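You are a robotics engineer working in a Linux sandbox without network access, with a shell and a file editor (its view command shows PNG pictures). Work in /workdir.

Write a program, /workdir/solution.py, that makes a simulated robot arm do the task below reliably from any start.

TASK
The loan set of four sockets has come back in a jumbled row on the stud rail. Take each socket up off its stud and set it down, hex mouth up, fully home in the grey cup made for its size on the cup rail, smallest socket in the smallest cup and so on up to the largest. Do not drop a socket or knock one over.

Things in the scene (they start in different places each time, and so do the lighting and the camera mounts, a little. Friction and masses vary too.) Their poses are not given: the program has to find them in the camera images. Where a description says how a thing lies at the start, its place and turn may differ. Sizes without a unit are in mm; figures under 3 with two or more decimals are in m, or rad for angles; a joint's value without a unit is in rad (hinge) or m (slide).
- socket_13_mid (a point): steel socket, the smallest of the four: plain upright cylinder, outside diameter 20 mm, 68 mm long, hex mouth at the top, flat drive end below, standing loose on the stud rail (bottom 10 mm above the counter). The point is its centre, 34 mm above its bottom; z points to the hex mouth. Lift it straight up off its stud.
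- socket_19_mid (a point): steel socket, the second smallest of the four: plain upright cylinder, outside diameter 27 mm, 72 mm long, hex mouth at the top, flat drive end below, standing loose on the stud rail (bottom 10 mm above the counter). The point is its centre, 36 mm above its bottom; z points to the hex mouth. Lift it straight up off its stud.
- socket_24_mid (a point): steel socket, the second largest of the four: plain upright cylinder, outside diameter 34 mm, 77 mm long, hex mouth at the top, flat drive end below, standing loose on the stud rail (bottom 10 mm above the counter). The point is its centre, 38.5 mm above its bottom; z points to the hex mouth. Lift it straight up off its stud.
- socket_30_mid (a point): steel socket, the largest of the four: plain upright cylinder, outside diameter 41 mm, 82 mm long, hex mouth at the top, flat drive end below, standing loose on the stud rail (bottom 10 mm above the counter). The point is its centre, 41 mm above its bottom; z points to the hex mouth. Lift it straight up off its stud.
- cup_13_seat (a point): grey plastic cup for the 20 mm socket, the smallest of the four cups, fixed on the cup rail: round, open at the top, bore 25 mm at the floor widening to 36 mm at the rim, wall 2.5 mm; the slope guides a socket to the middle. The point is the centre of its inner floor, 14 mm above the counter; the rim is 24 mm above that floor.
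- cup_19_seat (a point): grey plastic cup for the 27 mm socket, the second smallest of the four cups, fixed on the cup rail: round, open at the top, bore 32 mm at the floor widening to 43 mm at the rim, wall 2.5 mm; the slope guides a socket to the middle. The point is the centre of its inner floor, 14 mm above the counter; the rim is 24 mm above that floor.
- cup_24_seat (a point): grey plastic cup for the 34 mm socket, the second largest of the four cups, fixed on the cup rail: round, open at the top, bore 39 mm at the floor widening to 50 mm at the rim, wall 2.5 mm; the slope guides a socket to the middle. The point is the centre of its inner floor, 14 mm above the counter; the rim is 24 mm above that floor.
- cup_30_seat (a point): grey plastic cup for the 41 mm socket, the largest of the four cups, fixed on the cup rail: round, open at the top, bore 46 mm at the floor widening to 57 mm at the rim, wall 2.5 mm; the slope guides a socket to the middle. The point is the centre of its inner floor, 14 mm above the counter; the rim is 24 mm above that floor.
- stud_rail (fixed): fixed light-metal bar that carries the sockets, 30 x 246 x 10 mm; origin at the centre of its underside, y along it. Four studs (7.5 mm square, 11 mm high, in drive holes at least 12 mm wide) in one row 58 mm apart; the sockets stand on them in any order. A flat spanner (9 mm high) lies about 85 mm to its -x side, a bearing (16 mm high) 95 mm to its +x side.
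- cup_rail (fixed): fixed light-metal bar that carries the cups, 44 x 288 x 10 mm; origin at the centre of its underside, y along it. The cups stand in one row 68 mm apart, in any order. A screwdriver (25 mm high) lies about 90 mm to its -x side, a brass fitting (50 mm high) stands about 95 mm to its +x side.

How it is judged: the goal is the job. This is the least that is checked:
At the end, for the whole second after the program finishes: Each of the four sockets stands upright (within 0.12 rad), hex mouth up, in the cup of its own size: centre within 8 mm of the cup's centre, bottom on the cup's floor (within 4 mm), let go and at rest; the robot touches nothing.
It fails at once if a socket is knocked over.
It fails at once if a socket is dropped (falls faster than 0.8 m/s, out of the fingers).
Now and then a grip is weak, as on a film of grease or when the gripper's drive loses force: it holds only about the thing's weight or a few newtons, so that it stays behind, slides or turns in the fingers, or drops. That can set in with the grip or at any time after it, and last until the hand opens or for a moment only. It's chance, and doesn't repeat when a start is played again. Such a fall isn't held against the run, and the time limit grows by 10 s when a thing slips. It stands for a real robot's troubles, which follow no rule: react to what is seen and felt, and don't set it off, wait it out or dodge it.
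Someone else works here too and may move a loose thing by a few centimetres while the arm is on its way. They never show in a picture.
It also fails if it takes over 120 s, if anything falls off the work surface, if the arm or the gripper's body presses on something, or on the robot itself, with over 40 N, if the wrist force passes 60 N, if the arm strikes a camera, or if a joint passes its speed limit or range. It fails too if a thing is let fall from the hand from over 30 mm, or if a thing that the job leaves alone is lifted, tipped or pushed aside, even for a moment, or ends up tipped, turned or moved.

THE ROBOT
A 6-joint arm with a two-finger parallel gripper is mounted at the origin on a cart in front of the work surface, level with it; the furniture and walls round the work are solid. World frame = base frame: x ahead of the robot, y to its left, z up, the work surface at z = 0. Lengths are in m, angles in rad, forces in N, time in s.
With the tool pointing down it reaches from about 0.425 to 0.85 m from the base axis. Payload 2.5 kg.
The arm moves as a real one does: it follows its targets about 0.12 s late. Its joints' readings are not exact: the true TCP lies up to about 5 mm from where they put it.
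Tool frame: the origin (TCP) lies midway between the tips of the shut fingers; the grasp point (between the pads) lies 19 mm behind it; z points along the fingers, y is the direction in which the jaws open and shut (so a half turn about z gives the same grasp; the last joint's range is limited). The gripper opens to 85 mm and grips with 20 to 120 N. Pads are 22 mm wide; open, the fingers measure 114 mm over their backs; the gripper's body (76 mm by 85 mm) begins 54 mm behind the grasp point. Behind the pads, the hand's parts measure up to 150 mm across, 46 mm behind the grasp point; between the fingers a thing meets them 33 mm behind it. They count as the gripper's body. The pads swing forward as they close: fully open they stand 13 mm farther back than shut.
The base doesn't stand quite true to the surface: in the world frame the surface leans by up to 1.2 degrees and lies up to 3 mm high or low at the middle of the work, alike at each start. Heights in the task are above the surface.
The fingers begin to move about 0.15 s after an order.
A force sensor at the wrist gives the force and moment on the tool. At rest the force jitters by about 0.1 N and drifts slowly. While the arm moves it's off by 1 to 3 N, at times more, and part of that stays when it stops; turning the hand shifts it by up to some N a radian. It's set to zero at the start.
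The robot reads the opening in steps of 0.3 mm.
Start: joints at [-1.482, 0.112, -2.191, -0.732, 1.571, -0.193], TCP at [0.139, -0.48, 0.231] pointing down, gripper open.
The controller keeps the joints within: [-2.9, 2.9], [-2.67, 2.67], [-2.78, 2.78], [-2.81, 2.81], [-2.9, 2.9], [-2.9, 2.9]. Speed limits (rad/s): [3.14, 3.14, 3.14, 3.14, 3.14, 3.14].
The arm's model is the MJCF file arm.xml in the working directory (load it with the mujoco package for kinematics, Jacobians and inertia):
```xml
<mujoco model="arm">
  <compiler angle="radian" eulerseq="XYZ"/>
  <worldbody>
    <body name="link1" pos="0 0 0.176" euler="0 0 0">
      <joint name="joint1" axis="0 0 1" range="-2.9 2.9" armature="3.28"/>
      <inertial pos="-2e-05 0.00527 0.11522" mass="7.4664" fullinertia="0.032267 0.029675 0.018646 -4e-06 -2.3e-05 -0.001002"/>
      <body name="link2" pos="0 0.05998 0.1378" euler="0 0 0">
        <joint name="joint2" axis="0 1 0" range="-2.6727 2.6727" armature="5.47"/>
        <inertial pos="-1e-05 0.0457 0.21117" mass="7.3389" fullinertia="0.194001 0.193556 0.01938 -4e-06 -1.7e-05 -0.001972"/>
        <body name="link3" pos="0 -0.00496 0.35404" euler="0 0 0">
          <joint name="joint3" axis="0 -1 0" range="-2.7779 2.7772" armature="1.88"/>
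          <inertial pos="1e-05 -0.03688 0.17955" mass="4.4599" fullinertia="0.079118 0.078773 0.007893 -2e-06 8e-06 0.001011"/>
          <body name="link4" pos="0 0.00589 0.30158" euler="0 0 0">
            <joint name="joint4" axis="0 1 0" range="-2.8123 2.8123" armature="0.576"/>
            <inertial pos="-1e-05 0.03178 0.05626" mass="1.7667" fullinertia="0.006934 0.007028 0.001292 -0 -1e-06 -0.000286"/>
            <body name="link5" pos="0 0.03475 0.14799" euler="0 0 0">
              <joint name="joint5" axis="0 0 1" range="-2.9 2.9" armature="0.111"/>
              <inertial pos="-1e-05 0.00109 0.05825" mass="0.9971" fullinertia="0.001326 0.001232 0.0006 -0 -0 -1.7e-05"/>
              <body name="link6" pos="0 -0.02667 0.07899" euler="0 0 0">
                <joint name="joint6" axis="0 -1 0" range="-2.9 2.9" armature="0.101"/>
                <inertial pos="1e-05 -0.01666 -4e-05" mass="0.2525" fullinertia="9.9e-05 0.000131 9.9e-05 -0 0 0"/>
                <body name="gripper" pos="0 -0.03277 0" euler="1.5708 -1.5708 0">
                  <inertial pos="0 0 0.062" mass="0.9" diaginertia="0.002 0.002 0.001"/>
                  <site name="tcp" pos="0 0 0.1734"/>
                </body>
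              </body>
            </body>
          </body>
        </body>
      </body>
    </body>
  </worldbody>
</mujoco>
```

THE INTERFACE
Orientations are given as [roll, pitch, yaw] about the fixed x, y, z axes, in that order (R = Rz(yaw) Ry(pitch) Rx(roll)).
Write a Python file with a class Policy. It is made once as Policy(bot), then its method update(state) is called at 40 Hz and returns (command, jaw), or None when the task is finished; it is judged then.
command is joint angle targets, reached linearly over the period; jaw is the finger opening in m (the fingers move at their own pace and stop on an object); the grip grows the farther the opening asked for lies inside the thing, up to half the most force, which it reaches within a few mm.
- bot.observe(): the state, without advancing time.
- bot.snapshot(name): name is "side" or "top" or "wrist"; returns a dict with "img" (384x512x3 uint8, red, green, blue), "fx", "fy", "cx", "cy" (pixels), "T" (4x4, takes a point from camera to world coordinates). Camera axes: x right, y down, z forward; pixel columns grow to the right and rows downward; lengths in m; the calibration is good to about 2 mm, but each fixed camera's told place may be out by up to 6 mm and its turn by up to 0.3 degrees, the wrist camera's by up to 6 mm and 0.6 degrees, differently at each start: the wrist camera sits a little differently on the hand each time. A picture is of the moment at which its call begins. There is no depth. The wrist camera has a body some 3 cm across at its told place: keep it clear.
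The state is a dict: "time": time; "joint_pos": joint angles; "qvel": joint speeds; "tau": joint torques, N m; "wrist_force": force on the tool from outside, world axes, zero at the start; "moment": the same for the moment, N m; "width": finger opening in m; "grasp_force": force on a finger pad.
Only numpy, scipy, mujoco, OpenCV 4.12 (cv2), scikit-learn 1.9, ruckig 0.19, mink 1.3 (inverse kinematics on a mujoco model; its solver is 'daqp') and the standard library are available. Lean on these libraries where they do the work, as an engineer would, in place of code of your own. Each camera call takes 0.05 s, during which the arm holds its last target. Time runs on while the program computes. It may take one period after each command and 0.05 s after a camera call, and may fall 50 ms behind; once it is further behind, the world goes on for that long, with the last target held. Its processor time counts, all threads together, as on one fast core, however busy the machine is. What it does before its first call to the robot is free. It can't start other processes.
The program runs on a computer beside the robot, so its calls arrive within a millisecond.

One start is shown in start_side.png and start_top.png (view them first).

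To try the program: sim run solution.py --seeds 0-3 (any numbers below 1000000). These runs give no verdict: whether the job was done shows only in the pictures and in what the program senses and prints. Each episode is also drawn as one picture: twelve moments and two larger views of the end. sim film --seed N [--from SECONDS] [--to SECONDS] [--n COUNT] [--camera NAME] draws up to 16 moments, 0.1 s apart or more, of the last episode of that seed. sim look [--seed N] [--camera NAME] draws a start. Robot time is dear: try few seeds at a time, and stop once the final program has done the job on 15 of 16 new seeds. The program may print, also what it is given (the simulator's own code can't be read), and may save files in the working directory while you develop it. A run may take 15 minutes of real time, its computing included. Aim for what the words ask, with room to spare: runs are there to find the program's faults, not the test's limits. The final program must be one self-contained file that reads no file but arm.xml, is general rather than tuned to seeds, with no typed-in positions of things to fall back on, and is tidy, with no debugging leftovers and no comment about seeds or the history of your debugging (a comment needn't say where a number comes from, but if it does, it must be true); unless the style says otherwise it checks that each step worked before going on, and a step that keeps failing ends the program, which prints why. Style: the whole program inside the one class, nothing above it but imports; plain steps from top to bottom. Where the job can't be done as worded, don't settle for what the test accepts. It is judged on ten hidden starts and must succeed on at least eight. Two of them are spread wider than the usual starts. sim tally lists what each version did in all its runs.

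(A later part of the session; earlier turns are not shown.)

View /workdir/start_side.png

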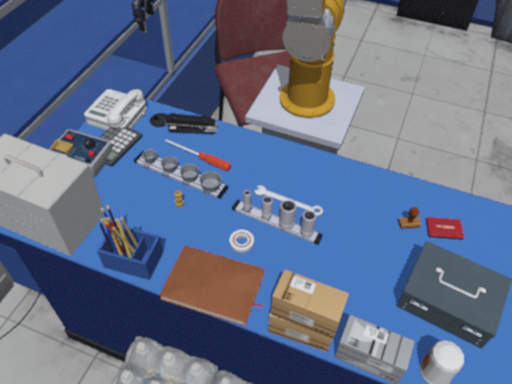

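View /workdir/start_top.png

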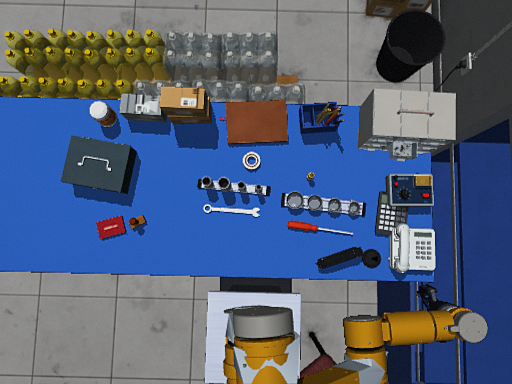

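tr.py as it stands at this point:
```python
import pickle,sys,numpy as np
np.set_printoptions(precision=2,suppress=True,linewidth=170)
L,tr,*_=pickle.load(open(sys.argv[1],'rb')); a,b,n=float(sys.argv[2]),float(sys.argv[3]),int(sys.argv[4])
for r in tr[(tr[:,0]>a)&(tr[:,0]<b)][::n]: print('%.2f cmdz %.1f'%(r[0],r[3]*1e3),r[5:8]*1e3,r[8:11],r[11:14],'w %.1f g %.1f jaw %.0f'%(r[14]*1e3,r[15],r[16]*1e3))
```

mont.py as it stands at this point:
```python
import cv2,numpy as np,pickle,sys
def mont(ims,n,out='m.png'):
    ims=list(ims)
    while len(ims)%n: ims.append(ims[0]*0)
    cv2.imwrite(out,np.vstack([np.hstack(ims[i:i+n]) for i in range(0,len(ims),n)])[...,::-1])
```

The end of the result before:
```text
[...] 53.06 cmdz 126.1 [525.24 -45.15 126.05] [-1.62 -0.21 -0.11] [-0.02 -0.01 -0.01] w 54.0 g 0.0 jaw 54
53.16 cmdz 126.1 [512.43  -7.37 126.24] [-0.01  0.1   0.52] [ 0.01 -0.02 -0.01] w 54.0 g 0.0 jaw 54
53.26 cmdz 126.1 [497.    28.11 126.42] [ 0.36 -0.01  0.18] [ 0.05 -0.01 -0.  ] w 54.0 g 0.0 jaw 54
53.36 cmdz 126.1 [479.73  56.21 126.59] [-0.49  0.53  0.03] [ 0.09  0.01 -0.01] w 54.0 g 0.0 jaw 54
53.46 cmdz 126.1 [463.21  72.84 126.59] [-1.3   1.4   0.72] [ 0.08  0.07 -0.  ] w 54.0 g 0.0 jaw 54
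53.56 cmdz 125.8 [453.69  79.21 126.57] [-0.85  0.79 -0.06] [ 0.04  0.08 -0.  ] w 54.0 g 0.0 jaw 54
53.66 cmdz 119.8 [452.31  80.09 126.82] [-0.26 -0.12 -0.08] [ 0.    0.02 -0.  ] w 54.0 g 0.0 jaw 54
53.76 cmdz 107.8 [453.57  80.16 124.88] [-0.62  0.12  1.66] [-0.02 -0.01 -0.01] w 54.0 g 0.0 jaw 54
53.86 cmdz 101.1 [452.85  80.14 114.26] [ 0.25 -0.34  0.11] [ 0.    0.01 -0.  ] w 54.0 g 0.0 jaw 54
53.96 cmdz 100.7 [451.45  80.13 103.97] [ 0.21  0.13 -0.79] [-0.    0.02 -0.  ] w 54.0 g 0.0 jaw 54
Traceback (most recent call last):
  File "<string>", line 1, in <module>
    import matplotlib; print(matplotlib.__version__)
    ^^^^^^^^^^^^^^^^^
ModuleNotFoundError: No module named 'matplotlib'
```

```bash
cd /workdir; python - <<'E'
s=open('wrap.txt').read()
s=s.replace("            f='d/log","""            T=np.array(s.tr); g=T[:,15]>45
            for i in np.flatnonzero(g[:-1]&~g[1:]):
                if T[i,16]<T[i,14]:
                    j=np.flatnonzero(g[:i]==0)[-1]; print('WEAK at %.2f after %.2f z %.0f'%(T[i,0],T[i,0]-T[j,0],T[i,7]*1e3),T[i:i+40:4,15])
            f='d/log""")
open('wrap.txt','w').write(s)
E
cat solution.py wrap.txt > dev.py; sim run dev.py --seeds 3-10 | grep -v "slide . \[0. 0. 0.\]" | grep -v drawn
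```

```text
seed 3: ran (60.53 s, 1.62 s of it while the program computed)
  peaks (forces smoothed over 0.04 s; joint_speed as a share of its limit): {'wrist_N': 6.51, 'joint_speed': 0.57}
  printed:
    calib 12 0.697641182891194 8.341927563797451 [   0.4     1.64    0.28    6.76    3.63    0.78  406.73 -107.18   37.73    2.04 -174.73] [-68. -72. -77. -82.]
    calib 24 0.37605908053275056 8.15624727658843 [   0.06    1.17    0.29    5.12    4.79    1.08  406.79 -107.15   37.85    0.84 -174.79] [11.04 10.34  9.67  9.75]
    touch 3 -0.6797481961430263 5.204170427930421e-15 [-1.33  0.1   5.19] [ -0.08   0.2  -38.99]
    seated 3 [ 0.   -1.25  0.  ] 0.6325084
    touch 2 -0.14557544425716773 5.204170427930421e-15 [-1.28  0.37  5.  ] [ -0.06   0.12 -37.72]
    seated 2 [-0.15 -1.4   0.  ] 0.53276026
    touch 1 0.0450752287238787 5.204170427930421e-15 [-1.28  0.38  5.32] [  0.19  -0.18 -36.57]
    seated 1 [-0.25 -1.    0.  ] 0.57425344
    touch 0 -0.44480415898543596 5.204170427930421e-15 [-1.17  0.47  5.22] [ -0.31   0.03 -35.52]
    seated 0 [-0.25 -1.4   0.  ] 0.49197862
    Done: all four sockets are in their cups.
    d/log_1799217437239.pkl
seed 4: ran (70.18 s, 1.41 s of it while the program computed)
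  peaks (forces smoothed over 0.04 s; joint_speed as a share of its limit): {'wrist_N': 5.24, 'joint_speed': 0.59}
  printed:
    calib 12 0.7719962741169913 6.677156560470318 [   0.53    2.07   -0.79    4.22    2.19    0.57  530.38  224.71   33.57   -4.37 -162.41] [-68. -72. -77. -82.]
    calib 24 0.31962095982256267 6.651181400429683 [   0.73    2.03   -0.1     4.78    1.61    0.46  530.39  224.64   32.76   -3.28 -162.14] [3.65 2.29 3.5  3.12]
    slide 3 [ 0. -1.  5.] 0.7278777
    The grip on the 41 mm socket did not hold: gripping again.
    slide 3 [ 0. -1.  0.] 0.47617748
    slide 3 [ 0.  -0.5  4.5] 0.6778646
    touch 3 1.172164515924834 4.500000000000009 [-0.99 -0.18  4.04] [  1.16   1.14 -38.93]
    seated 3 [-0.4  -0.15  0.  ] 0.62306654
    touch 2 0.0760025029115513 5.204170427930421e-15 [-0.67 -0.63  4.18] [  0.44   0.46 -37.95]
    seated 2 [0.4  0.25 0.  ] 0.6244175
    slide 1 [0.  0.  0.5] 0.6983672
    touch 1 -1.270241366667535 5.204170427930421e-15 [-1.64 -0.16  5.34] [  0.18   0.5  -36.48]
    seated 1 [0.55 1.4  0.  ] 0.5839191
    touch 0 -0.6944483398781467 5.204170427930421e-15 [-1.06  0.26  4.28] [ -0.02  -0.01 -35.85]
    seated 0 [0.55 0.15 0.  ] 0.66493094
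    Done: all four sockets are in their cups.
    WEAK at 17.78 after 0.25 z 46 [61.75 14.77 14.07 14.03 13.99 13.85 13.14 13.1  13.11 13.12]
    WEAK at 24.51 after 1.77 z 139 [61.61 20.83 63.37 63.38 63.38 63.38 63.39 63.4  63.41 63.42]
    d/log_1799217460446.pkl
seed 5: ran (63.43 s, 1.43 s of it while the program computed)
  peaks (forces smoothed over 0.04 s; joint_speed as a share of its limit): {'wrist_N': 5.18, 'joint_speed': 0.58}
  printed:
    calib 12 0.37589925291546444 7.725632423559338 [  -0.67    5.03    0.05    3.31    0.08    0.24  552.69 -178.8    36.03    1.7  -236.04] [-68. -72. -77. -82.]
    calib 24 0.2330771756428855 8.065015248337962 [  -0.55    4.34    0.29    1.36   -0.38   -0.1   552.73 -178.79   35.63    1.08 -235.73] [6.23 5.1  6.14 6.49]
    slide 3 [ 0.  -1.   0.5] 0.5766554
    slide 3 [ 0.  -1.   0.5] 0.5752163
    touch 3 -0.3805526856714564 0.5000000000000057 [-1.    0.31  4.55] [  1.01   1.4  -38.95]
    seated 3 [-0.15 -1.25  0.  ] 0.6332079
    slide 2 [0.  0.  0.5] 0.6555351
    touch 2 -0.9774714518518551 0.5000000000000057 [-1.13  0.35  4.7 ] [  0.17   0.59 -37.7 ]
    seated 2 [ 0.25 -0.7   0.  ] 0.6630542
    slide 1 [0.  0.  0.5] 0.6988723
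    slide 1 [0.  0.  0.5] 0.7484446
    touch 1 -2.2821034735561323 0.5000000000000057 [-0.71  0.33  4.14] [ -0.03   0.48 -36.51]
    seated 1 [0.15 0.25 0.  ] 0.7223563
    touch 0 -0.06399287142764415 5.204170427930421e-15 [-0.85  0.66  4.49] [  0.22   0.04 -35.61]
    seated 0 [ 0.6 -0.8  0. ] 0.6002501
    Done: all four sockets are in their cups.
    d/log_1799217443637.pkl
seed 6: ran (62.17 s, 1.74 s of it while the program computed)
  peaks (forces smoothed over 0.04 s; joint_speed as a share of its limit): {'wrist_N': 5.38, 'joint_speed': 0.57}
  printed:
    calib 12 0.3214485723381699 7.213500782900724 [ -1.2    0.01   1.06   3.94   2.68   1.01 564.06 112.18  41.24  -0.32 -86.62] [-68. -72. -77. -82.]
    calib 24 0.29274193408035387 6.926590341850462 [ -1.79   0.11   0.49   3.66   4.68   1.51 564.09 112.23  41.88  -2.26 -86.46] [ 9.84 11.47 10.06 10.88]
    touch 3 -1.352870622841826 5.204170427930421e-15 [-1.28  0.13  5.44] [  0.22  -0.05 -39.22]
    seated 3 [ 0.55 -0.85  0.  ] 0.6691879
    touch 2 -1.4754716547679543 5.204170427930421e-15 [-1.17 -0.3   4.51] [ -0.28  -0.03 -37.89]
    seated 2 [ 0.55 -0.55  0.  ] 0.7282194
    touch 1 -0.6128345335811997 5.204170427930421e-15 [-1.22  0.04  5.09] [  0.04  -0.32 -36.53]
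    seated 1 [ 0.6  -0.55  0.  ] 0.6022419
    touch 0 -2.046088799414543 5.204170427930421e-15 [-1.12 -0.22  4.02] [ -0.72  -0.01 -35.52]
    seated 0 [-0.15 -1.25  0.  ] 0.553161
    Done: all four sockets are in their cups.
    d/log_1799217442137.pkl
seed 7: ran (61.05 s, 1.35 s of it while the program computed)
  peaks (forces smoothed over 0.04 s; joint_speed as a share of its limit): {'wrist_N': 5.11, 'joint_speed': 0.57}
  printed:
    calib 12 0.43283252158817714 7.750770154362575 [   2.38    1.02    0.35    8.78   -0.51   -0.55  540.37 -255.87   38.14    4.83  161.32] [-68. -72. -77. -82.]
    calib 24 0.237063887367223 7.685888423577675 [   2.9     1.07    0.4     8.86   -2.04   -0.94  540.38 -255.95   38.26    6.19  161.28] [8.38 7.88 8.01 8.32]
    slide 3 [ 0.   0.  -0.5] 0.64573336
    touch 3 -0.22115545326104047 5.204170427930421e-15 [-0.85  0.1   4.35] [ -0.     0.2  -39.22]
    seated 3 [ 0.25 -0.85  0.  ] 0.59406525
    touch 2 -1.3782314966773734 5.204170427930421e-15 [-0.51  0.25  4.63] [  0.05   0.06 -37.98]
    seated 2 [ 0.4 -1.5  0. ] 0.57042295
    touch 1 -1.890628084902049 5.204170427930421e-15 [-1.29  0.26  4.98] [ -0.08   0.12 -36.81]
    seated 1 [ 0.55 -1.5   0.  ] 0.6635406
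    touch 0 -0.937311645835541 5.204170427930421e-15 [-0.58  0.8   4.22] [ -0.25  -0.05 -35.92]
    seated 0 [ 0.4 -1.4  0. ] 0.5015404
    Done: all four sockets are in their cups.
    d/log_1799217545134.pkl
seed 8: ran (69.06 s, 1.56 s of it while the program computed)
  peaks (forces smoothed over 0.04 s; joint_speed as a share of its limit): {'wrist_N': 15.58, 'joint_speed': 0.57}
  printed:
    calib 12 0.39192135178614274 1.1949594057441952 [  2.7   -0.34  -0.22   5.62  -2.03  -1.03 468.23 170.91  37.63  -1.3  -72.9 ] [-68. -72. -77. -82.]
    calib 24 0.348824537938602 1.2670533897965206 [  3.55  -0.57  -0.19   4.95  -4.62  -1.57 468.28 170.89  37.61  -1.93 -72.66] [ 9.6  10.03  9.35  9.69]
    touch 3 -0.46511415240931 5.204170427930421e-15 [-0.99 -0.02  4.04] [ -0.13  -0.03 -38.98]
    seated 3 [0.4 0.7 0. ] 0.6809878
    slide 2 [0.  0.  3.5] 0.7214744
    The grip on the 34 mm socket did not hold: gripping again.
    touch 2 -0.7823257219034679 5.204170427930421e-15 [-1.38 -0.09  4.32] [  0.21   0.04 -37.75]
    seated 2 [0.15 1.   0.  ] 0.6393012
    slide 1 [ 0.   0.  -0.5] 0.74374264
    touch 1 0.42302272972820354 -0.4999999999999952 [-0.9  -0.48  4.41] [  0.28  -0.12 -36.53]
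    seated 1 [0.25 0.55 0.  ] 0.6662626
    touch 0 -0.6328864722567538 5.204170427930421e-15 [-0.97  0.04  4.44] [  0.38  -0.15 -35.57]
    seated 0 [0.15 0.55 0.  ] 0.66795397
    Done: all four sockets are in their cups.
    WEAK at 30.28 after 0.95 z 55 [60.05 60.13 62.15 62.15 62.15 63.84 64.19  0.    0.    0.  ]
    d/log_1799217554332.pkl
seed 9: ran (59.33 s, 1.26 s of it while the program computed)
  peaks (forces smoothed over 0.04 s; joint_speed as a share of its limit): {'wrist_N': 4.9, 'joint_speed': 0.57}
  printed:
    calib 12 0.367627744428205 1.6300302053757796 [  -0.5    -0.16    0.37   -2.91   -4.05   -0.87  548.43 -178.73   38.96    2.92  203.82] [-68. -72. -77. -82.]
    calib 24 0.39447681635768583 1.5292844572868112 [  -0.91    0.29    0.28   -1.56   -2.73   -0.64  548.43 -178.74   39.16    2.42  203.91] [8.92 9.23 9.38 9.5 ]
    slide 3 [0.  0.  0.5] 0.73007727
    touch 3 -0.05238606756331754 0.5000000000000057 [-1.04 -0.02  4.41] [  0.27   0.29 -39.14]
    seated 3 [ 0.15 -0.55  0.  ] 0.6051694
    touch 2 0.10346386440372723 5.204170427930421e-15 [-1.13  0.72  4.09] [ -0.01   0.35 -37.94]
    seated 2 [ 0.  -1.1  0. ] 0.58862215
    touch 1 -0.6218985304905084 5.204170427930421e-15 [-1.    0.29  4.08] [  0.07   0.35 -36.73]
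    seated 1 [ 0.25 -1.    0.  ] 0.66747594
    touch 0 0.25556863041204664 5.204170427930421e-15 [-0.73  0.23  4.74] [  0.17   0.12 -35.8 ]
    seated 0 [-0.25 -0.3   0.  ] 0.5107753
    Done: all four sockets are in their cups.
    d/log_1799217548038.pkl
seed 10: ran (62.53 s, 1.43 s of it while the program computed)
  peaks (forces smoothed over 0.04 s; joint_speed as a share of its limit): {'wrist_N': 5.02, 'joint_speed': 0.57}
  printed:
    calib 12 0.6164381642713106 6.459113893385886 [  4.72  -1.17  -1.44   6.94   2.76   0.13 559.32 172.59  35.01  -6.17 169.37] [-68. -72. -77. -82.]
    calib 24 0.2147471059853956 7.86395368249354 [  3.95  -2.92  -1.2    1.82   5.08   0.42 559.37 172.54  35.02  -4.71 169.81] [5.3  4.06 5.26 5.04]
    touch 3 -0.5302662730815172 5.204170427930421e-15 [-0.9   0.18  4.06] [ -0.02   0.25 -38.91]
    seated 3 [0.55 0.   0.  ] 0.64785695
    touch 2 -0.38208964759360586 5.204170427930421e-15 [-1.69 -0.66  5.28] [ -0.07   0.13 -37.72]
    seated 2 [0.55 0.4  0.  ] 0.6882411
    touch 1 -1.8123476413185595 5.204170427930421e-15 [-1.56  0.08  5.3 ] [ -0.46   0.23 -36.52]
    seated 1 [ 0.55 -0.7   0.  ] 0.62474585
    touch 0 -0.860438312873739 5.204170427930421e-15 [-1.06  0.04  4.05] [ -0.2    0.09 -35.57]
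    seated 0 [ 0.7  -0.15  0.  ] 0.52847606
    Done: all four sockets are in their cups.
    d/log_1799217560426.pkl
8 run
```

```bash
cd /workdir; python tr.py d/log_1799217460446.pkl 17.4 19.6 3; echo; python tr.py d/log_1799217460446.pkl 24.2 25.2 1; echo;  python tr.py d/log_1799217554332.pkl 29.2 31.8 2; python -c "
from mont import *
o=[]
for f,a,b in(('d/log_1799217460446.pkl',15,31),('d/log_1799217554332.pkl',29,31)):
    o+=[c['img'] for c in pickle.load(open(f,'rb'))[0] if a<c['st']['time']<b]
mont(o,4)"
```

View /workdir/m.png

```text
17.41 cmdz 45.6 [ 456.14 -297.4    45.8 ] [3.99 2.15 0.11] [ 0.07 -0.13  0.06] w 62.2 g 0.0 jaw 31
17.48 cmdz 45.6 [ 456.2  -297.5    45.89] [4.19 2.05 0.3 ] [ 0.07 -0.13  0.05] w 51.1 g 0.0 jaw 31
17.56 cmdz 45.6 [ 456.4  -297.55   46.11] [2.04 4.8  9.48] [0.55 0.25 0.06] w 39.8 g 56.0 jaw 31
17.63 cmdz 45.6 [ 456.51 -297.71   46.24] [4.82 1.89 0.38] [ 0.07 -0.29  0.06] w 39.8 g 62.3 jaw 31
17.71 cmdz 45.6 [ 456.47 -297.71   46.24] [4.24 2.13 0.81] [ 0.08 -0.15  0.05] w 39.8 g 62.0 jaw 31
17.78 cmdz 45.6 [ 456.54 -297.59   46.2 ] [4.84 1.95 1.11] [-0.   -0.3   0.05] w 39.8 g 61.7 jaw 31
17.86 cmdz 45.6 [ 456.32 -297.59   45.99] [ 4.59  1.98 -0.47] [ 0.06 -0.23  0.05] w 40.6 g 16.1 jaw 31
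17.93 cmdz 45.6 [ 456.37 -297.54   46.04] [ 4.45  2.1  -0.43] [ 0.04 -0.2   0.05] w 40.6 g 14.2 jaw 31
18.01 cmdz 45.6 [ 456.34 -297.56   45.98] [4.27 2.2  0.6 ] [ 0.08 -0.14  0.05] w 40.6 g 14.0 jaw 31
18.13 cmdz 47.4 [ 456.32 -297.57   45.96] [4.09 2.2  1.03] [ 0.08 -0.14  0.06] w 40.6 g 14.0 jaw 31
18.21 cmdz 51.1 [ 456.29 -297.48   45.91] [4.82 1.62 0.85] [ 0.01 -0.31  0.06] w 40.6 g 14.1 jaw 31
18.28 cmdz 52.6 [ 455.35 -296.72   46.58] [ 4.05  2.2  -2.61] [ 0.07 -0.15  0.05] w 40.6 g 13.9 jaw 31
18.36 cmdz 52.6 [ 455.7  -296.96   49.95] [ 4.27  1.8  -1.52] [ 0.08 -0.11  0.06] w 40.6 g 13.8 jaw 31
18.43 cmdz 52.6 [ 456.26 -297.55   52.24] [ 3.98  2.07 -0.64] [ 0.06 -0.11  0.06] w 40.6 g 13.1 jaw 31
18.51 cmdz 52.6 [ 456.24 -297.42   52.55] [ 4.65  2.02 -0.89] [ 0.05 -0.22  0.05] w 40.6 g 13.1 jaw 31
18.58 cmdz 52.6 [ 456.16 -297.36   52.52] [ 4.55  1.93 -0.64] [ 0.04 -0.22  0.05] w 40.6 g 13.1 jaw 31
18.71 cmdz 52.4 [ 456.12 -297.29   52.52] [ 4.55  1.94 -0.66] [ 0.04 -0.22  0.06] w 40.6 g 13.1 jaw 31
18.78 cmdz 50.4 [ 456.08 -297.27   52.49] [ 4.36  1.92 -0.53] [ 0.04 -0.22  0.05] w 40.6 g 13.1 jaw 31
18.86 cmdz 48.1 [ 456.11 -297.42   52.45] [3.38 2.08 1.47] [ 0.09 -0.03  0.05] w 40.6 g 13.3 jaw 31
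18.93 cmdz 46.0 [ 456.09 -297.48   50.94] [4.14 1.97 1.76] [ 0.06 -0.2   0.05] w 40.6 g 13.9 jaw 31
19.01 cmdz 45.6 [ 455.96 -297.1    48.36] [5.01 2.07 1.4 ] [ 0.06 -0.34  0.05] w 40.6 g 14.2 jaw 31
19.08 cmdz 45.6 [ 455.63 -296.89   46.14] [4.8  1.81 0.97] [ 0.05 -0.32  0.05] w 40.6 g 14.2 jaw 67
19.16 cmdz 45.6 [ 455.61 -296.9    45.44] [4.31 2.22 1.27] [ 0.08 -0.21  0.06] w 40.6 g 14.1 jaw 67
19.23 cmdz 45.6 [ 455.53 -296.95   45.24] [ 4.06  2.36 -0.01] [ 0.07 -0.12  0.05] w 46.5 g 0.0 jaw 67
19.31 cmdz 45.6 [ 455.66 -297.     45.35] [ 4.2   2.01 -0.02] [ 0.06 -0.13  0.05] w 57.6 g 0.0 jaw 67
19.38 cmdz 45.6 [ 455.85 -297.19   45.52] [4.14 1.99 0.21] [ 0.07 -0.13  0.06] w 66.6 g 0.0 jaw 67
19.46 cmdz 45.6 [ 455.9  -297.27   45.58] [ 4.04  2.27 -0.05] [ 0.07 -0.13  0.05] w 67.1 g 0.0 jaw 67
19.53 cmdz 45.6 [ 455.94 -297.22   45.58] [4.11 2.11 0.17] [ 0.06 -0.13  0.06] w 67.1 g 0.0 jaw 67

24.21 cmdz 103.7 [ 453.41 -295.92   69.21] [ 4.24  2.24 -4.31] [ 0.06 -0.12  0.06] w 39.8 g 61.9 jaw 31
24.23 cmdz 109.9 [ 453.57 -296.1    74.59] [ 4.23  2.3  -3.92] [ 0.07 -0.13  0.05] w 39.8 g 61.9 jaw 31
24.26 cmdz 116.1 [ 453.81 -296.29   80.47] [ 4.42  2.35 -3.93] [ 0.06 -0.15  0.06] w 39.8 g 61.9 jaw 31
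24.28 cmdz 122.2 [ 453.95 -296.39   86.58] [ 4.22  1.82 -2.42] [ 0.04 -0.17  0.05] w 39.8 g 61.9 jaw 31
24.31 cmdz 128.0 [ 453.96 -296.4    92.78] [ 4.26  2.03 -2.3 ] [ 0.05 -0.14  0.05] w 39.8 g 61.9 jaw 31
24.33 cmdz 133.2 [ 453.87 -296.26   98.84] [ 4.09  2.29 -2.92] [ 0.08 -0.12  0.05] w 39.8 g 61.9 jaw 31
24.36 cmdz 137.7 [ 453.84 -296.23  105.04] [ 4.61  2.07 -3.29] [ 0.08 -0.12  0.05] w 39.8 g 61.9 jaw 31
24.38 cmdz 141.3 [ 453.91 -296.26  111.31] [ 3.99  2.3  -2.66] [ 0.08 -0.12  0.05] w 39.8 g 61.9 jaw 31
24.41 cmdz 144.0 [ 454.02 -296.36  117.49] [ 4.25  2.18 -2.62] [ 0.07 -0.12  0.05] w 39.8 g 61.8 jaw 31
24.43 cmdz 145.8 [ 454.22 -296.56  123.51] [ 4.65  1.95 -2.46] [ 0.07 -0.12  0.05] w 39.8 g 61.8 jaw 31
24.46 cmdz 146.9 [ 454.53 -296.76  129.22] [ 5.29  3.08 -1.32] [ 0.19 -0.06  0.06] w 39.8 g 61.4 jaw 31
24.48 cmdz 147.4 [ 454.76 -296.97  134.34] [ 4.7   2.03 -1.65] [ 0.05 -0.11  0.06] w 39.8 g 61.6 jaw 31
24.51 cmdz 147.6 [ 454.99 -297.19  138.73] [ 4.14  2.58 -0.97] [ 0.08 -0.14  0.05] w 39.8 g 61.6 jaw 31
24.53 cmdz 147.6 [ 455.14 -297.34  142.24] [ 3.88  2.25 -0.4 ] [ 0.06 -0.13  0.05] w 40.3 g 33.2 jaw 31
24.56 cmdz 147.6 [ 455.19 -297.4   144.88] [ 4.19  2.42 -0.74] [ 0.05 -0.15  0.05] w 40.3 g 24.4 jaw 31
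24.58 cmdz 147.6 [ 455.11 -297.38  146.6 ] [ 4.06  2.52 -0.99] [ 0.07 -0.13  0.05] w 40.6 g 21.8 jaw 31
24.61 cmdz 147.6 [ 454.96 -297.22  147.57] [ 4.2   2.43 -0.99] [ 0.07 -0.13  0.06] w 40.6 g 20.8 jaw 31
24.63 cmdz 147.6 [ 454.81 -297.06  147.91] [ 4.15  2.23 -1.27] [ 0.08 -0.14  0.06] w 40.6 g 20.5 jaw 31
24.66 cmdz 147.6 [ 454.6  -296.89  147.83] [ 4.18  2.51 -1.35] [ 0.07 -0.13  0.05] w 40.6 g 20.3 jaw 31
24.68 cmdz 147.6 [ 454.32 -296.69  147.36] [ 4.72  2.17 -4.67] [ 0.02 -0.17  0.06] w 39.8 g 66.2 jaw 31
24.71 cmdz 147.6 [ 454.14 -296.52  146.84] [ 3.53  2.28 -3.08] [ 0.05 -0.07  0.06] w 39.8 g 63.4 jaw 31
24.73 cmdz 147.6 [ 454.41 -296.32  146.68] [ 2.93  1.72 -3.6 ] [0.03 0.02 0.06] w 39.8 g 63.4 jaw 31
24.76 cmdz 147.6 [ 455.44 -295.98  146.88] [ 3.56  1.28 -2.66] [-0.01  0.    0.06] w 39.8 g 63.4 jaw 31
24.78 cmdz 147.6 [ 457.14 -295.3   147.31] [ 3.67  0.73 -2.13] [-0.06 -0.07  0.05] w 39.8 g 63.4 jaw 31
24.81 cmdz 147.6 [ 459.14 -294.1   147.6 ] [ 3.43  0.31 -1.68] [-0.08 -0.06  0.06] w 39.8 g 63.4 jaw 31
24.83 cmdz 147.6 [ 461.41 -292.15  147.67] [ 3.29 -0.06 -2.18] [-0.1  -0.05  0.05] w 39.8 g 63.4 jaw 31
24.86 cmdz 147.6 [ 464.07 -289.45  147.69] [ 3.16  0.23 -1.64] [-0.1  -0.06  0.05] w 39.8 g 63.4 jaw 31
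24.88 cmdz 147.6 [ 467.03 -286.02  147.63] [ 3.31 -0.25 -2.5 ] [-0.09 -0.07  0.06] w 39.8 g 63.4 jaw 31
24.91 cmdz 147.6 [ 470.34 -281.81  147.54] [ 3.03 -0.08 -2.86] [-0.09 -0.05  0.05] w 39.8 g 63.4 jaw 31
24.93 cmdz 147.6 [ 473.94 -276.95  147.4 ] [ 3.3  -0.79 -2.45] [-0.1  -0.05  0.05] w 39.8 g 63.4 jaw 31
24.96 cmdz 147.6 [ 477.96 -271.39  147.33] [ 3.12 -0.09 -3.18] [-0.1  -0.06  0.05] w 39.8 g 63.4 jaw 31
24.98 cmdz 147.6 [ 482.3  -265.11  147.31] [ 3.6  -0.7  -2.26] [-0.09 -0.08  0.05] w 39.8 g 63.4 jaw 31
25.01 cmdz 147.6 [ 486.89 -258.1   147.29] [ 3.48 -0.64 -2.43] [-0.07 -0.09  0.06] w 39.8 g 63.4 jaw 31
25.03 cmdz 147.6 [ 491.66 -250.59  147.32] [ 4.22 -0.46 -3.54] [-0.04 -0.11  0.06] w 39.8 g 63.4 jaw 31
25.06 cmdz 147.6 [ 496.46 -242.63  147.33] [ 4.6   0.31 -3.15] [-0.02 -0.14  0.05] w 39.8 g 63.4 jaw 31
25.08 cmdz 147.6 [ 501.23 -234.28  147.29] [ 4.34  0.58 -2.73] [ 0.01 -0.15  0.05] w 39.8 g 63.4 jaw 31
25.11 cmdz 147.6 [ 505.94 -225.7   147.28] [ 4.64  0.54 -2.33] [ 0.01 -0.15  0.06] w 39.8 g 63.4 jaw 31
25.13 cmdz 147.6 [ 510.54 -216.93  147.29] [ 4.9   2.03 -2.41] [ 0.03 -0.17  0.06] w 39.8 g 63.4 jaw 31
25.16 cmdz 147.6 [ 515.03 -207.98  147.26] [ 4.64  1.64 -2.06] [ 0.03 -0.16  0.05] w 39.8 g 63.4 jaw 31
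25.18 cmdz 147.6 [ 519.39 -198.97  147.31] [ 4.64  2.13 -2.63] [ 0.03 -0.17  0.05] w 39.8 g 63.4 jaw 31

29.21 cmdz 48.1 [ 533.44 -187.1    48.31] [ 4.94  5.26 -0.14] [0.   0.   0.01] w 55.0 g 0.0 jaw 24
29.26 cmdz 48.1 [ 533.45 -187.13   48.36] [ 5.04  5.14 -0.11] [ 0.   -0.    0.01] w 47.5 g 0.0 jaw 24
29.31 cmdz 48.1 [ 533.41 -187.1    48.29] [4.96 5.21 0.  ] [ 0.   -0.    0.02] w 39.8 g 0.0 jaw 24
29.36 cmdz 48.1 [ 533.65 -187.22   48.58] [4.47 5.52 4.35] [0.1  0.08 0.02] w 32.6 g 58.0 jaw 24
29.41 cmdz 48.1 [ 533.67 -187.24   48.55] [4.38 5.09 4.68] [-0.07 -0.23  0.  ] w 32.6 g 61.4 jaw 24
29.46 cmdz 48.1 [ 533.68 -187.27   48.61] [5.16 4.81 0.21] [-0.03 -0.09  0.01] w 32.6 g 60.5 jaw 24
29.51 cmdz 48.1 [ 533.67 -187.24   48.58] [4.85 5.01 0.23] [-0.01 -0.03  0.01] w 32.6 g 60.4 jaw 24
29.56 cmdz 48.1 [ 533.69 -187.27   48.62] [4.88 5.1  1.1 ] [ 0.02 -0.01  0.02] w 32.6 g 60.4 jaw 24
29.61 cmdz 48.1 [ 533.69 -187.27   48.6 ] [4.85 5.01 1.38] [-0.01 -0.02  0.01] w 32.6 g 60.4 jaw 24
29.66 cmdz 48.1 [ 533.69 -187.25   48.59] [4.91 5.1  1.34] [-0.   -0.03  0.01] w 32.6 g 60.5 jaw 24
29.71 cmdz 48.1 [ 533.66 -187.25   48.56] [4.88 5.03 1.15] [-0.01 -0.04  0.01] w 32.6 g 60.5 jaw 24
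29.76 cmdz 48.1 [ 533.66 -187.27   48.57] [4.88 5.12 1.24] [-0.   -0.03  0.01] w 32.6 g 60.5 jaw 24
29.81 cmdz 48.1 [ 533.7  -187.24   48.62] [4.87 4.96 1.27] [-0.01 -0.03  0.01] w 32.6 g 60.5 jaw 24
29.91 cmdz 48.9 [ 533.69 -187.26   48.59] [4.63 5.15 1.94] [0.02 0.03 0.02] w 32.6 g 60.4 jaw 24
29.96 cmdz 51.1 [ 533.68 -187.26   48.59] [4.64 5.19 1.96] [0.03 0.05 0.02] w 32.6 g 60.4 jaw 24
30.01 cmdz 53.5 [ 533.68 -187.27   48.6 ] [5.39 4.81 2.06] [-0.07 -0.18  0.01] w 32.6 g 60.5 jaw 24
30.06 cmdz 54.9 [ 532.99 -186.98   48.7 ] [ 5.27  4.86 -1.51] [-0.03 -0.02  0.01] w 32.6 g 60.4 jaw 24
30.11 cmdz 55.1 [ 532.14 -186.41   49.56] [ 4.55  5.61 -2.65] [0.03 0.05 0.02] w 32.6 g 60.3 jaw 24
30.16 cmdz 55.1 [ 532.56 -186.56   51.94] [ 4.85  5.52 -1.52] [0.02 0.01 0.01] w 32.6 g 60.3 jaw 24
30.21 cmdz 55.1 [ 533.36 -187.07   54.06] [ 5.22  4.91 -0.83] [-0.02 -0.04  0.01] w 32.6 g 60.3 jaw 24
30.26 cmdz 55.1 [ 533.4  -187.11   54.72] [ 5.    5.07 -1.46] [-0.01 -0.    0.01] w 32.6 g 60.1 jaw 24
30.31 cmdz 55.1 [ 533.21 -186.94   54.66] [ 4.83  5.45 -1.63] [0.03 0.01 0.01] w 33.2 g 31.2 jaw 24
30.36 cmdz 55.1 [ 533.16 -187.01   54.7 ] [ 4.86  5.16 -1.34] [0.   0.01 0.01] w 33.7 g 11.8 jaw 24
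30.41 cmdz 55.1 [ 533.11 -186.94   54.66] [ 5.24  5.29 -1.52] [ 0.   -0.01  0.01] w 32.6 g 62.1 jaw 24
30.51 cmdz 54.8 [ 533.22 -187.01   54.83] [ 5.06  5.12 -1.77] [-0.   -0.01  0.01] w 32.6 g 62.1 jaw 24
30.56 cmdz 53.6 [ 533.23 -187.     54.89] [ 5.17  5.24 -1.77] [ 0.01 -0.    0.01] w 32.6 g 62.1 jaw 24
30.61 cmdz 52.1 [ 533.2  -186.98   54.84] [ 5.22  5.32 -1.87] [ 0.01 -0.01  0.01] w 32.6 g 62.1 jaw 24
30.66 cmdz 50.6 [ 533.24 -187.03   54.74] [ 5.15  5.14 -1.53] [-0.    0.01  0.01] w 32.6 g 62.1 jaw 24
30.71 cmdz 49.1 [ 533.29 -187.02   53.89] [ 5.57  5.37 -1.47] [-0.   -0.03  0.02] w 32.6 g 62.2 jaw 24
30.76 cmdz 48.2 [ 532.99 -186.86   52.21] [ 5.2   5.08 -1.89] [ 0.   -0.    0.01] w 32.6 g 62.2 jaw 24
30.81 cmdz 48.1 [ 533.79 -187.37   51.85] [4.16 5.55 3.91] [0.09 0.14 0.02] w 32.6 g 63.3 jaw 24
30.86 cmdz 48.1 [ 534.83 -187.85   51.73] [ 2.46  6.43 12.45] [0.3  0.48 0.02] w 32.6 g 63.9 jaw 60
30.91 cmdz 48.1 [ 535.42 -188.23   51.72] [ 2.2   6.5  14.96] [0.34 0.56 0.02] w 32.6 g 64.2 jaw 60
30.96 cmdz 48.1 [ 535.66 -188.36   51.74] [ 1.96  6.42 15.6 ] [0.36 0.59 0.02] w 32.6 g 64.2 jaw 60
31.01 cmdz 48.1 [ 535.38 -188.16   51.16] [6.   4.48 2.02] [-0.06 -0.1   0.01] w 35.0 g 0.0 jaw 60
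31.06 cmdz 48.1 [ 533.37 -187.17   48.67] [ 3.83  5.79 -2.01] [0.04 0.12 0.01] w 42.1 g 0.0 jaw 60
31.11 cmdz 48.1 [ 533.73 -187.23   48.72] [5.13 5.36 0.44] [ 0.01 -0.01  0.02] w 49.6 g 0.0 jaw 60
31.16 cmdz 48.1 [ 533.97 -187.46   49.05] [5.18 5.05 0.67] [-0.02 -0.01  0.01] w 57.1 g 0.0 jaw 60
31.21 cmdz 48.1 [ 533.46 -187.13   48.39] [ 4.62  5.53 -0.51] [0.01 0.02 0.01] w 59.9 g 0.0 jaw 60
31.26 cmdz 48.1 [ 533.7  -187.22   48.59] [5.14 5.33 0.06] [-0.   -0.    0.01] w 59.9 g 0.0 jaw 60
31.31 cmdz 48.1 [ 533.67 -187.34   48.63] [4.97 4.85 0.21] [-0.01  0.    0.  ] w 59.9 g 0.0 jaw 60
31.36 cmdz 48.1 [ 533.5  -187.13   48.37] [ 5.07  5.19 -0.13] [0.01 0.01 0.01] w 59.9 g 0.0 jaw 60
31.41 cmdz 48.3 [ 533.5  -187.15   48.42] [ 5.    5.06 -0.06] [0.01 0.01 0.01] w 59.9 g 0.0 jaw 60
31.46 cmdz 50.1 [ 533.52 -187.19   48.42] [5.12 4.89 0.16] [-0.01 -0.    0.02] w 59.9 g 0.0 jaw 60
31.51 cmdz 54.8 [ 533.36 -187.07   48.23] [5.37 5.33 0.01] [ 0.01 -0.01  0.02] w 59.9 g 0.0 jaw 60
31.56 cmdz 62.7 [ 532.68 -186.77   47.96] [ 5.65  5.05 -0.59] [-0.01 -0.01  0.01] w 59.9 g 0.0 jaw 60
31.61 cmdz 72.3 [ 531.71 -186.3    49.58] [ 5.26  5.32 -1.55] [-0.    0.02  0.01] w 59.9 g 0.0 jaw 60
31.66 cmdz 82.3 [ 531.56 -186.08   54.9 ] [ 5.15  5.44 -1.75] [0.02 0.01 0.01] w 59.9 g 0.0 jaw 60
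31.71 cmdz 92.2 [ 532.01 -186.37   63.16] [ 5.07  5.38 -0.57] [-0.   -0.01  0.02] w 59.9 g 0.0 jaw 60
31.76 cmdz 101.1 [ 532.6  -186.72   72.96] [5.25 5.21 0.32] [-0.   -0.01  0.01] w 59.9 g 0.0 jaw 60
```

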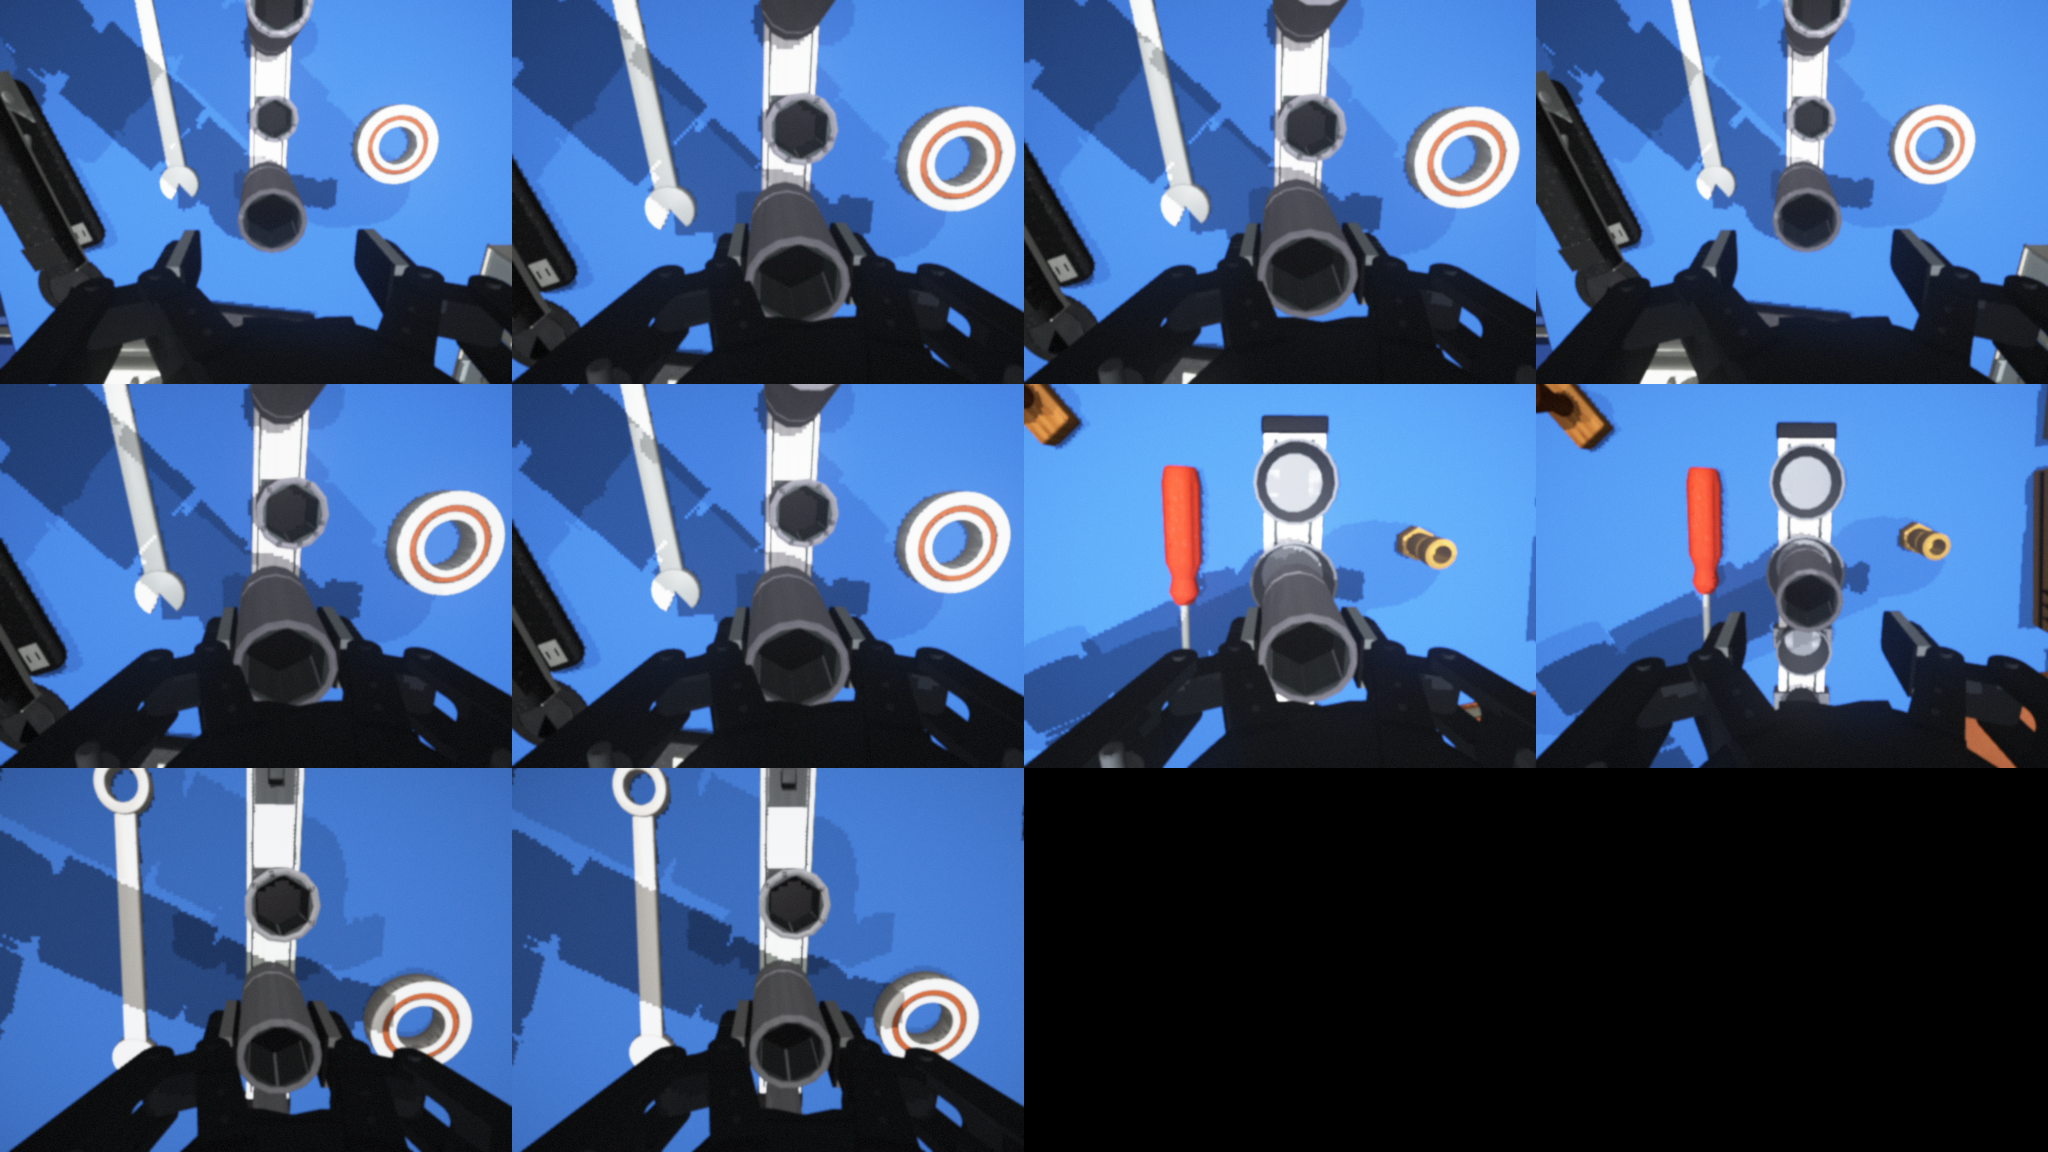

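```bash
cd /workdir; (cat solution.py wrap.txt; cat <<'E'
_Q=Policy
class Policy(_Q):
    def carry(s,k,grip,yaw):
        t0=s.state['time']
        for _ in super().carry(k,grip,yaw):
            if s.state['time']-t0>1.1: s.jaw=s.DIAMETER[k]+0.001
            yield
        yield from s.move([*s.pose[:2],0.2,s.pose[3]])
        yield from s.wait(3)
        s.bot.snapshot('top'); s.bot.snapshot('side')
        raise RuntimeError('test over')
E
) > inj.py; sim run inj.py --seeds 5-6
```

```text
seed 5: ran (24.82 s, 1.35 s of it while the program computed)
  peaks (forces smoothed over 0.04 s; joint_speed as a share of its limit): {'wrist_N': 4.7, 'joint_speed': 0.58}
  printed:
    calib 12 0.3671785915691809 7.92379425184663 [  -0.53    4.88    0.05    2.93   -0.35    0.09  552.69 -178.82   36.03    1.88 -236.17] [-68. -72. -77. -82.]
    calib 24 0.2925808633912652 7.881523400177741 [  -0.5     4.2     0.32    0.96   -0.53   -0.12  552.77 -178.78   35.65    0.5  -235.75] [6.15 4.7  6.23 6.32]
    slide 3 [ 0.  -1.   0.5] 0.57714856
    Stopped: test over
    d/log_1799217685816.pkl
seed 6: ran (23.79 s, 1.52 s of it while the program computed)
  peaks (forces smoothed over 0.04 s; joint_speed as a share of its limit): {'wrist_N': 4.6, 'joint_speed': 0.57}
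  printed:
    calib 12 0.3099997052117942 6.755416026492659 [ -0.85  -0.15   1.02   3.13   1.54   0.67 563.99 112.28  41.27  -3.11 -85.67] [-68. -72. -77. -82.]
    calib 24 0.28066114382331386 6.792208039746583 [ -1.63   0.26   0.48   4.05   4.12   1.39 564.05 112.24  41.85  -2.26 -86.35] [ 9.96 11.52 10.1  11.14]
    slide 3 [0. 0. 0.] 0.74803936
    Stopped: test over
    d/log_1799217686637.pkl
seed 5 drawn, picture: /workdir/pics/film_18_5.png
seed 6 drawn, picture: /workdir/pics/film_18_6.png
2 run
```

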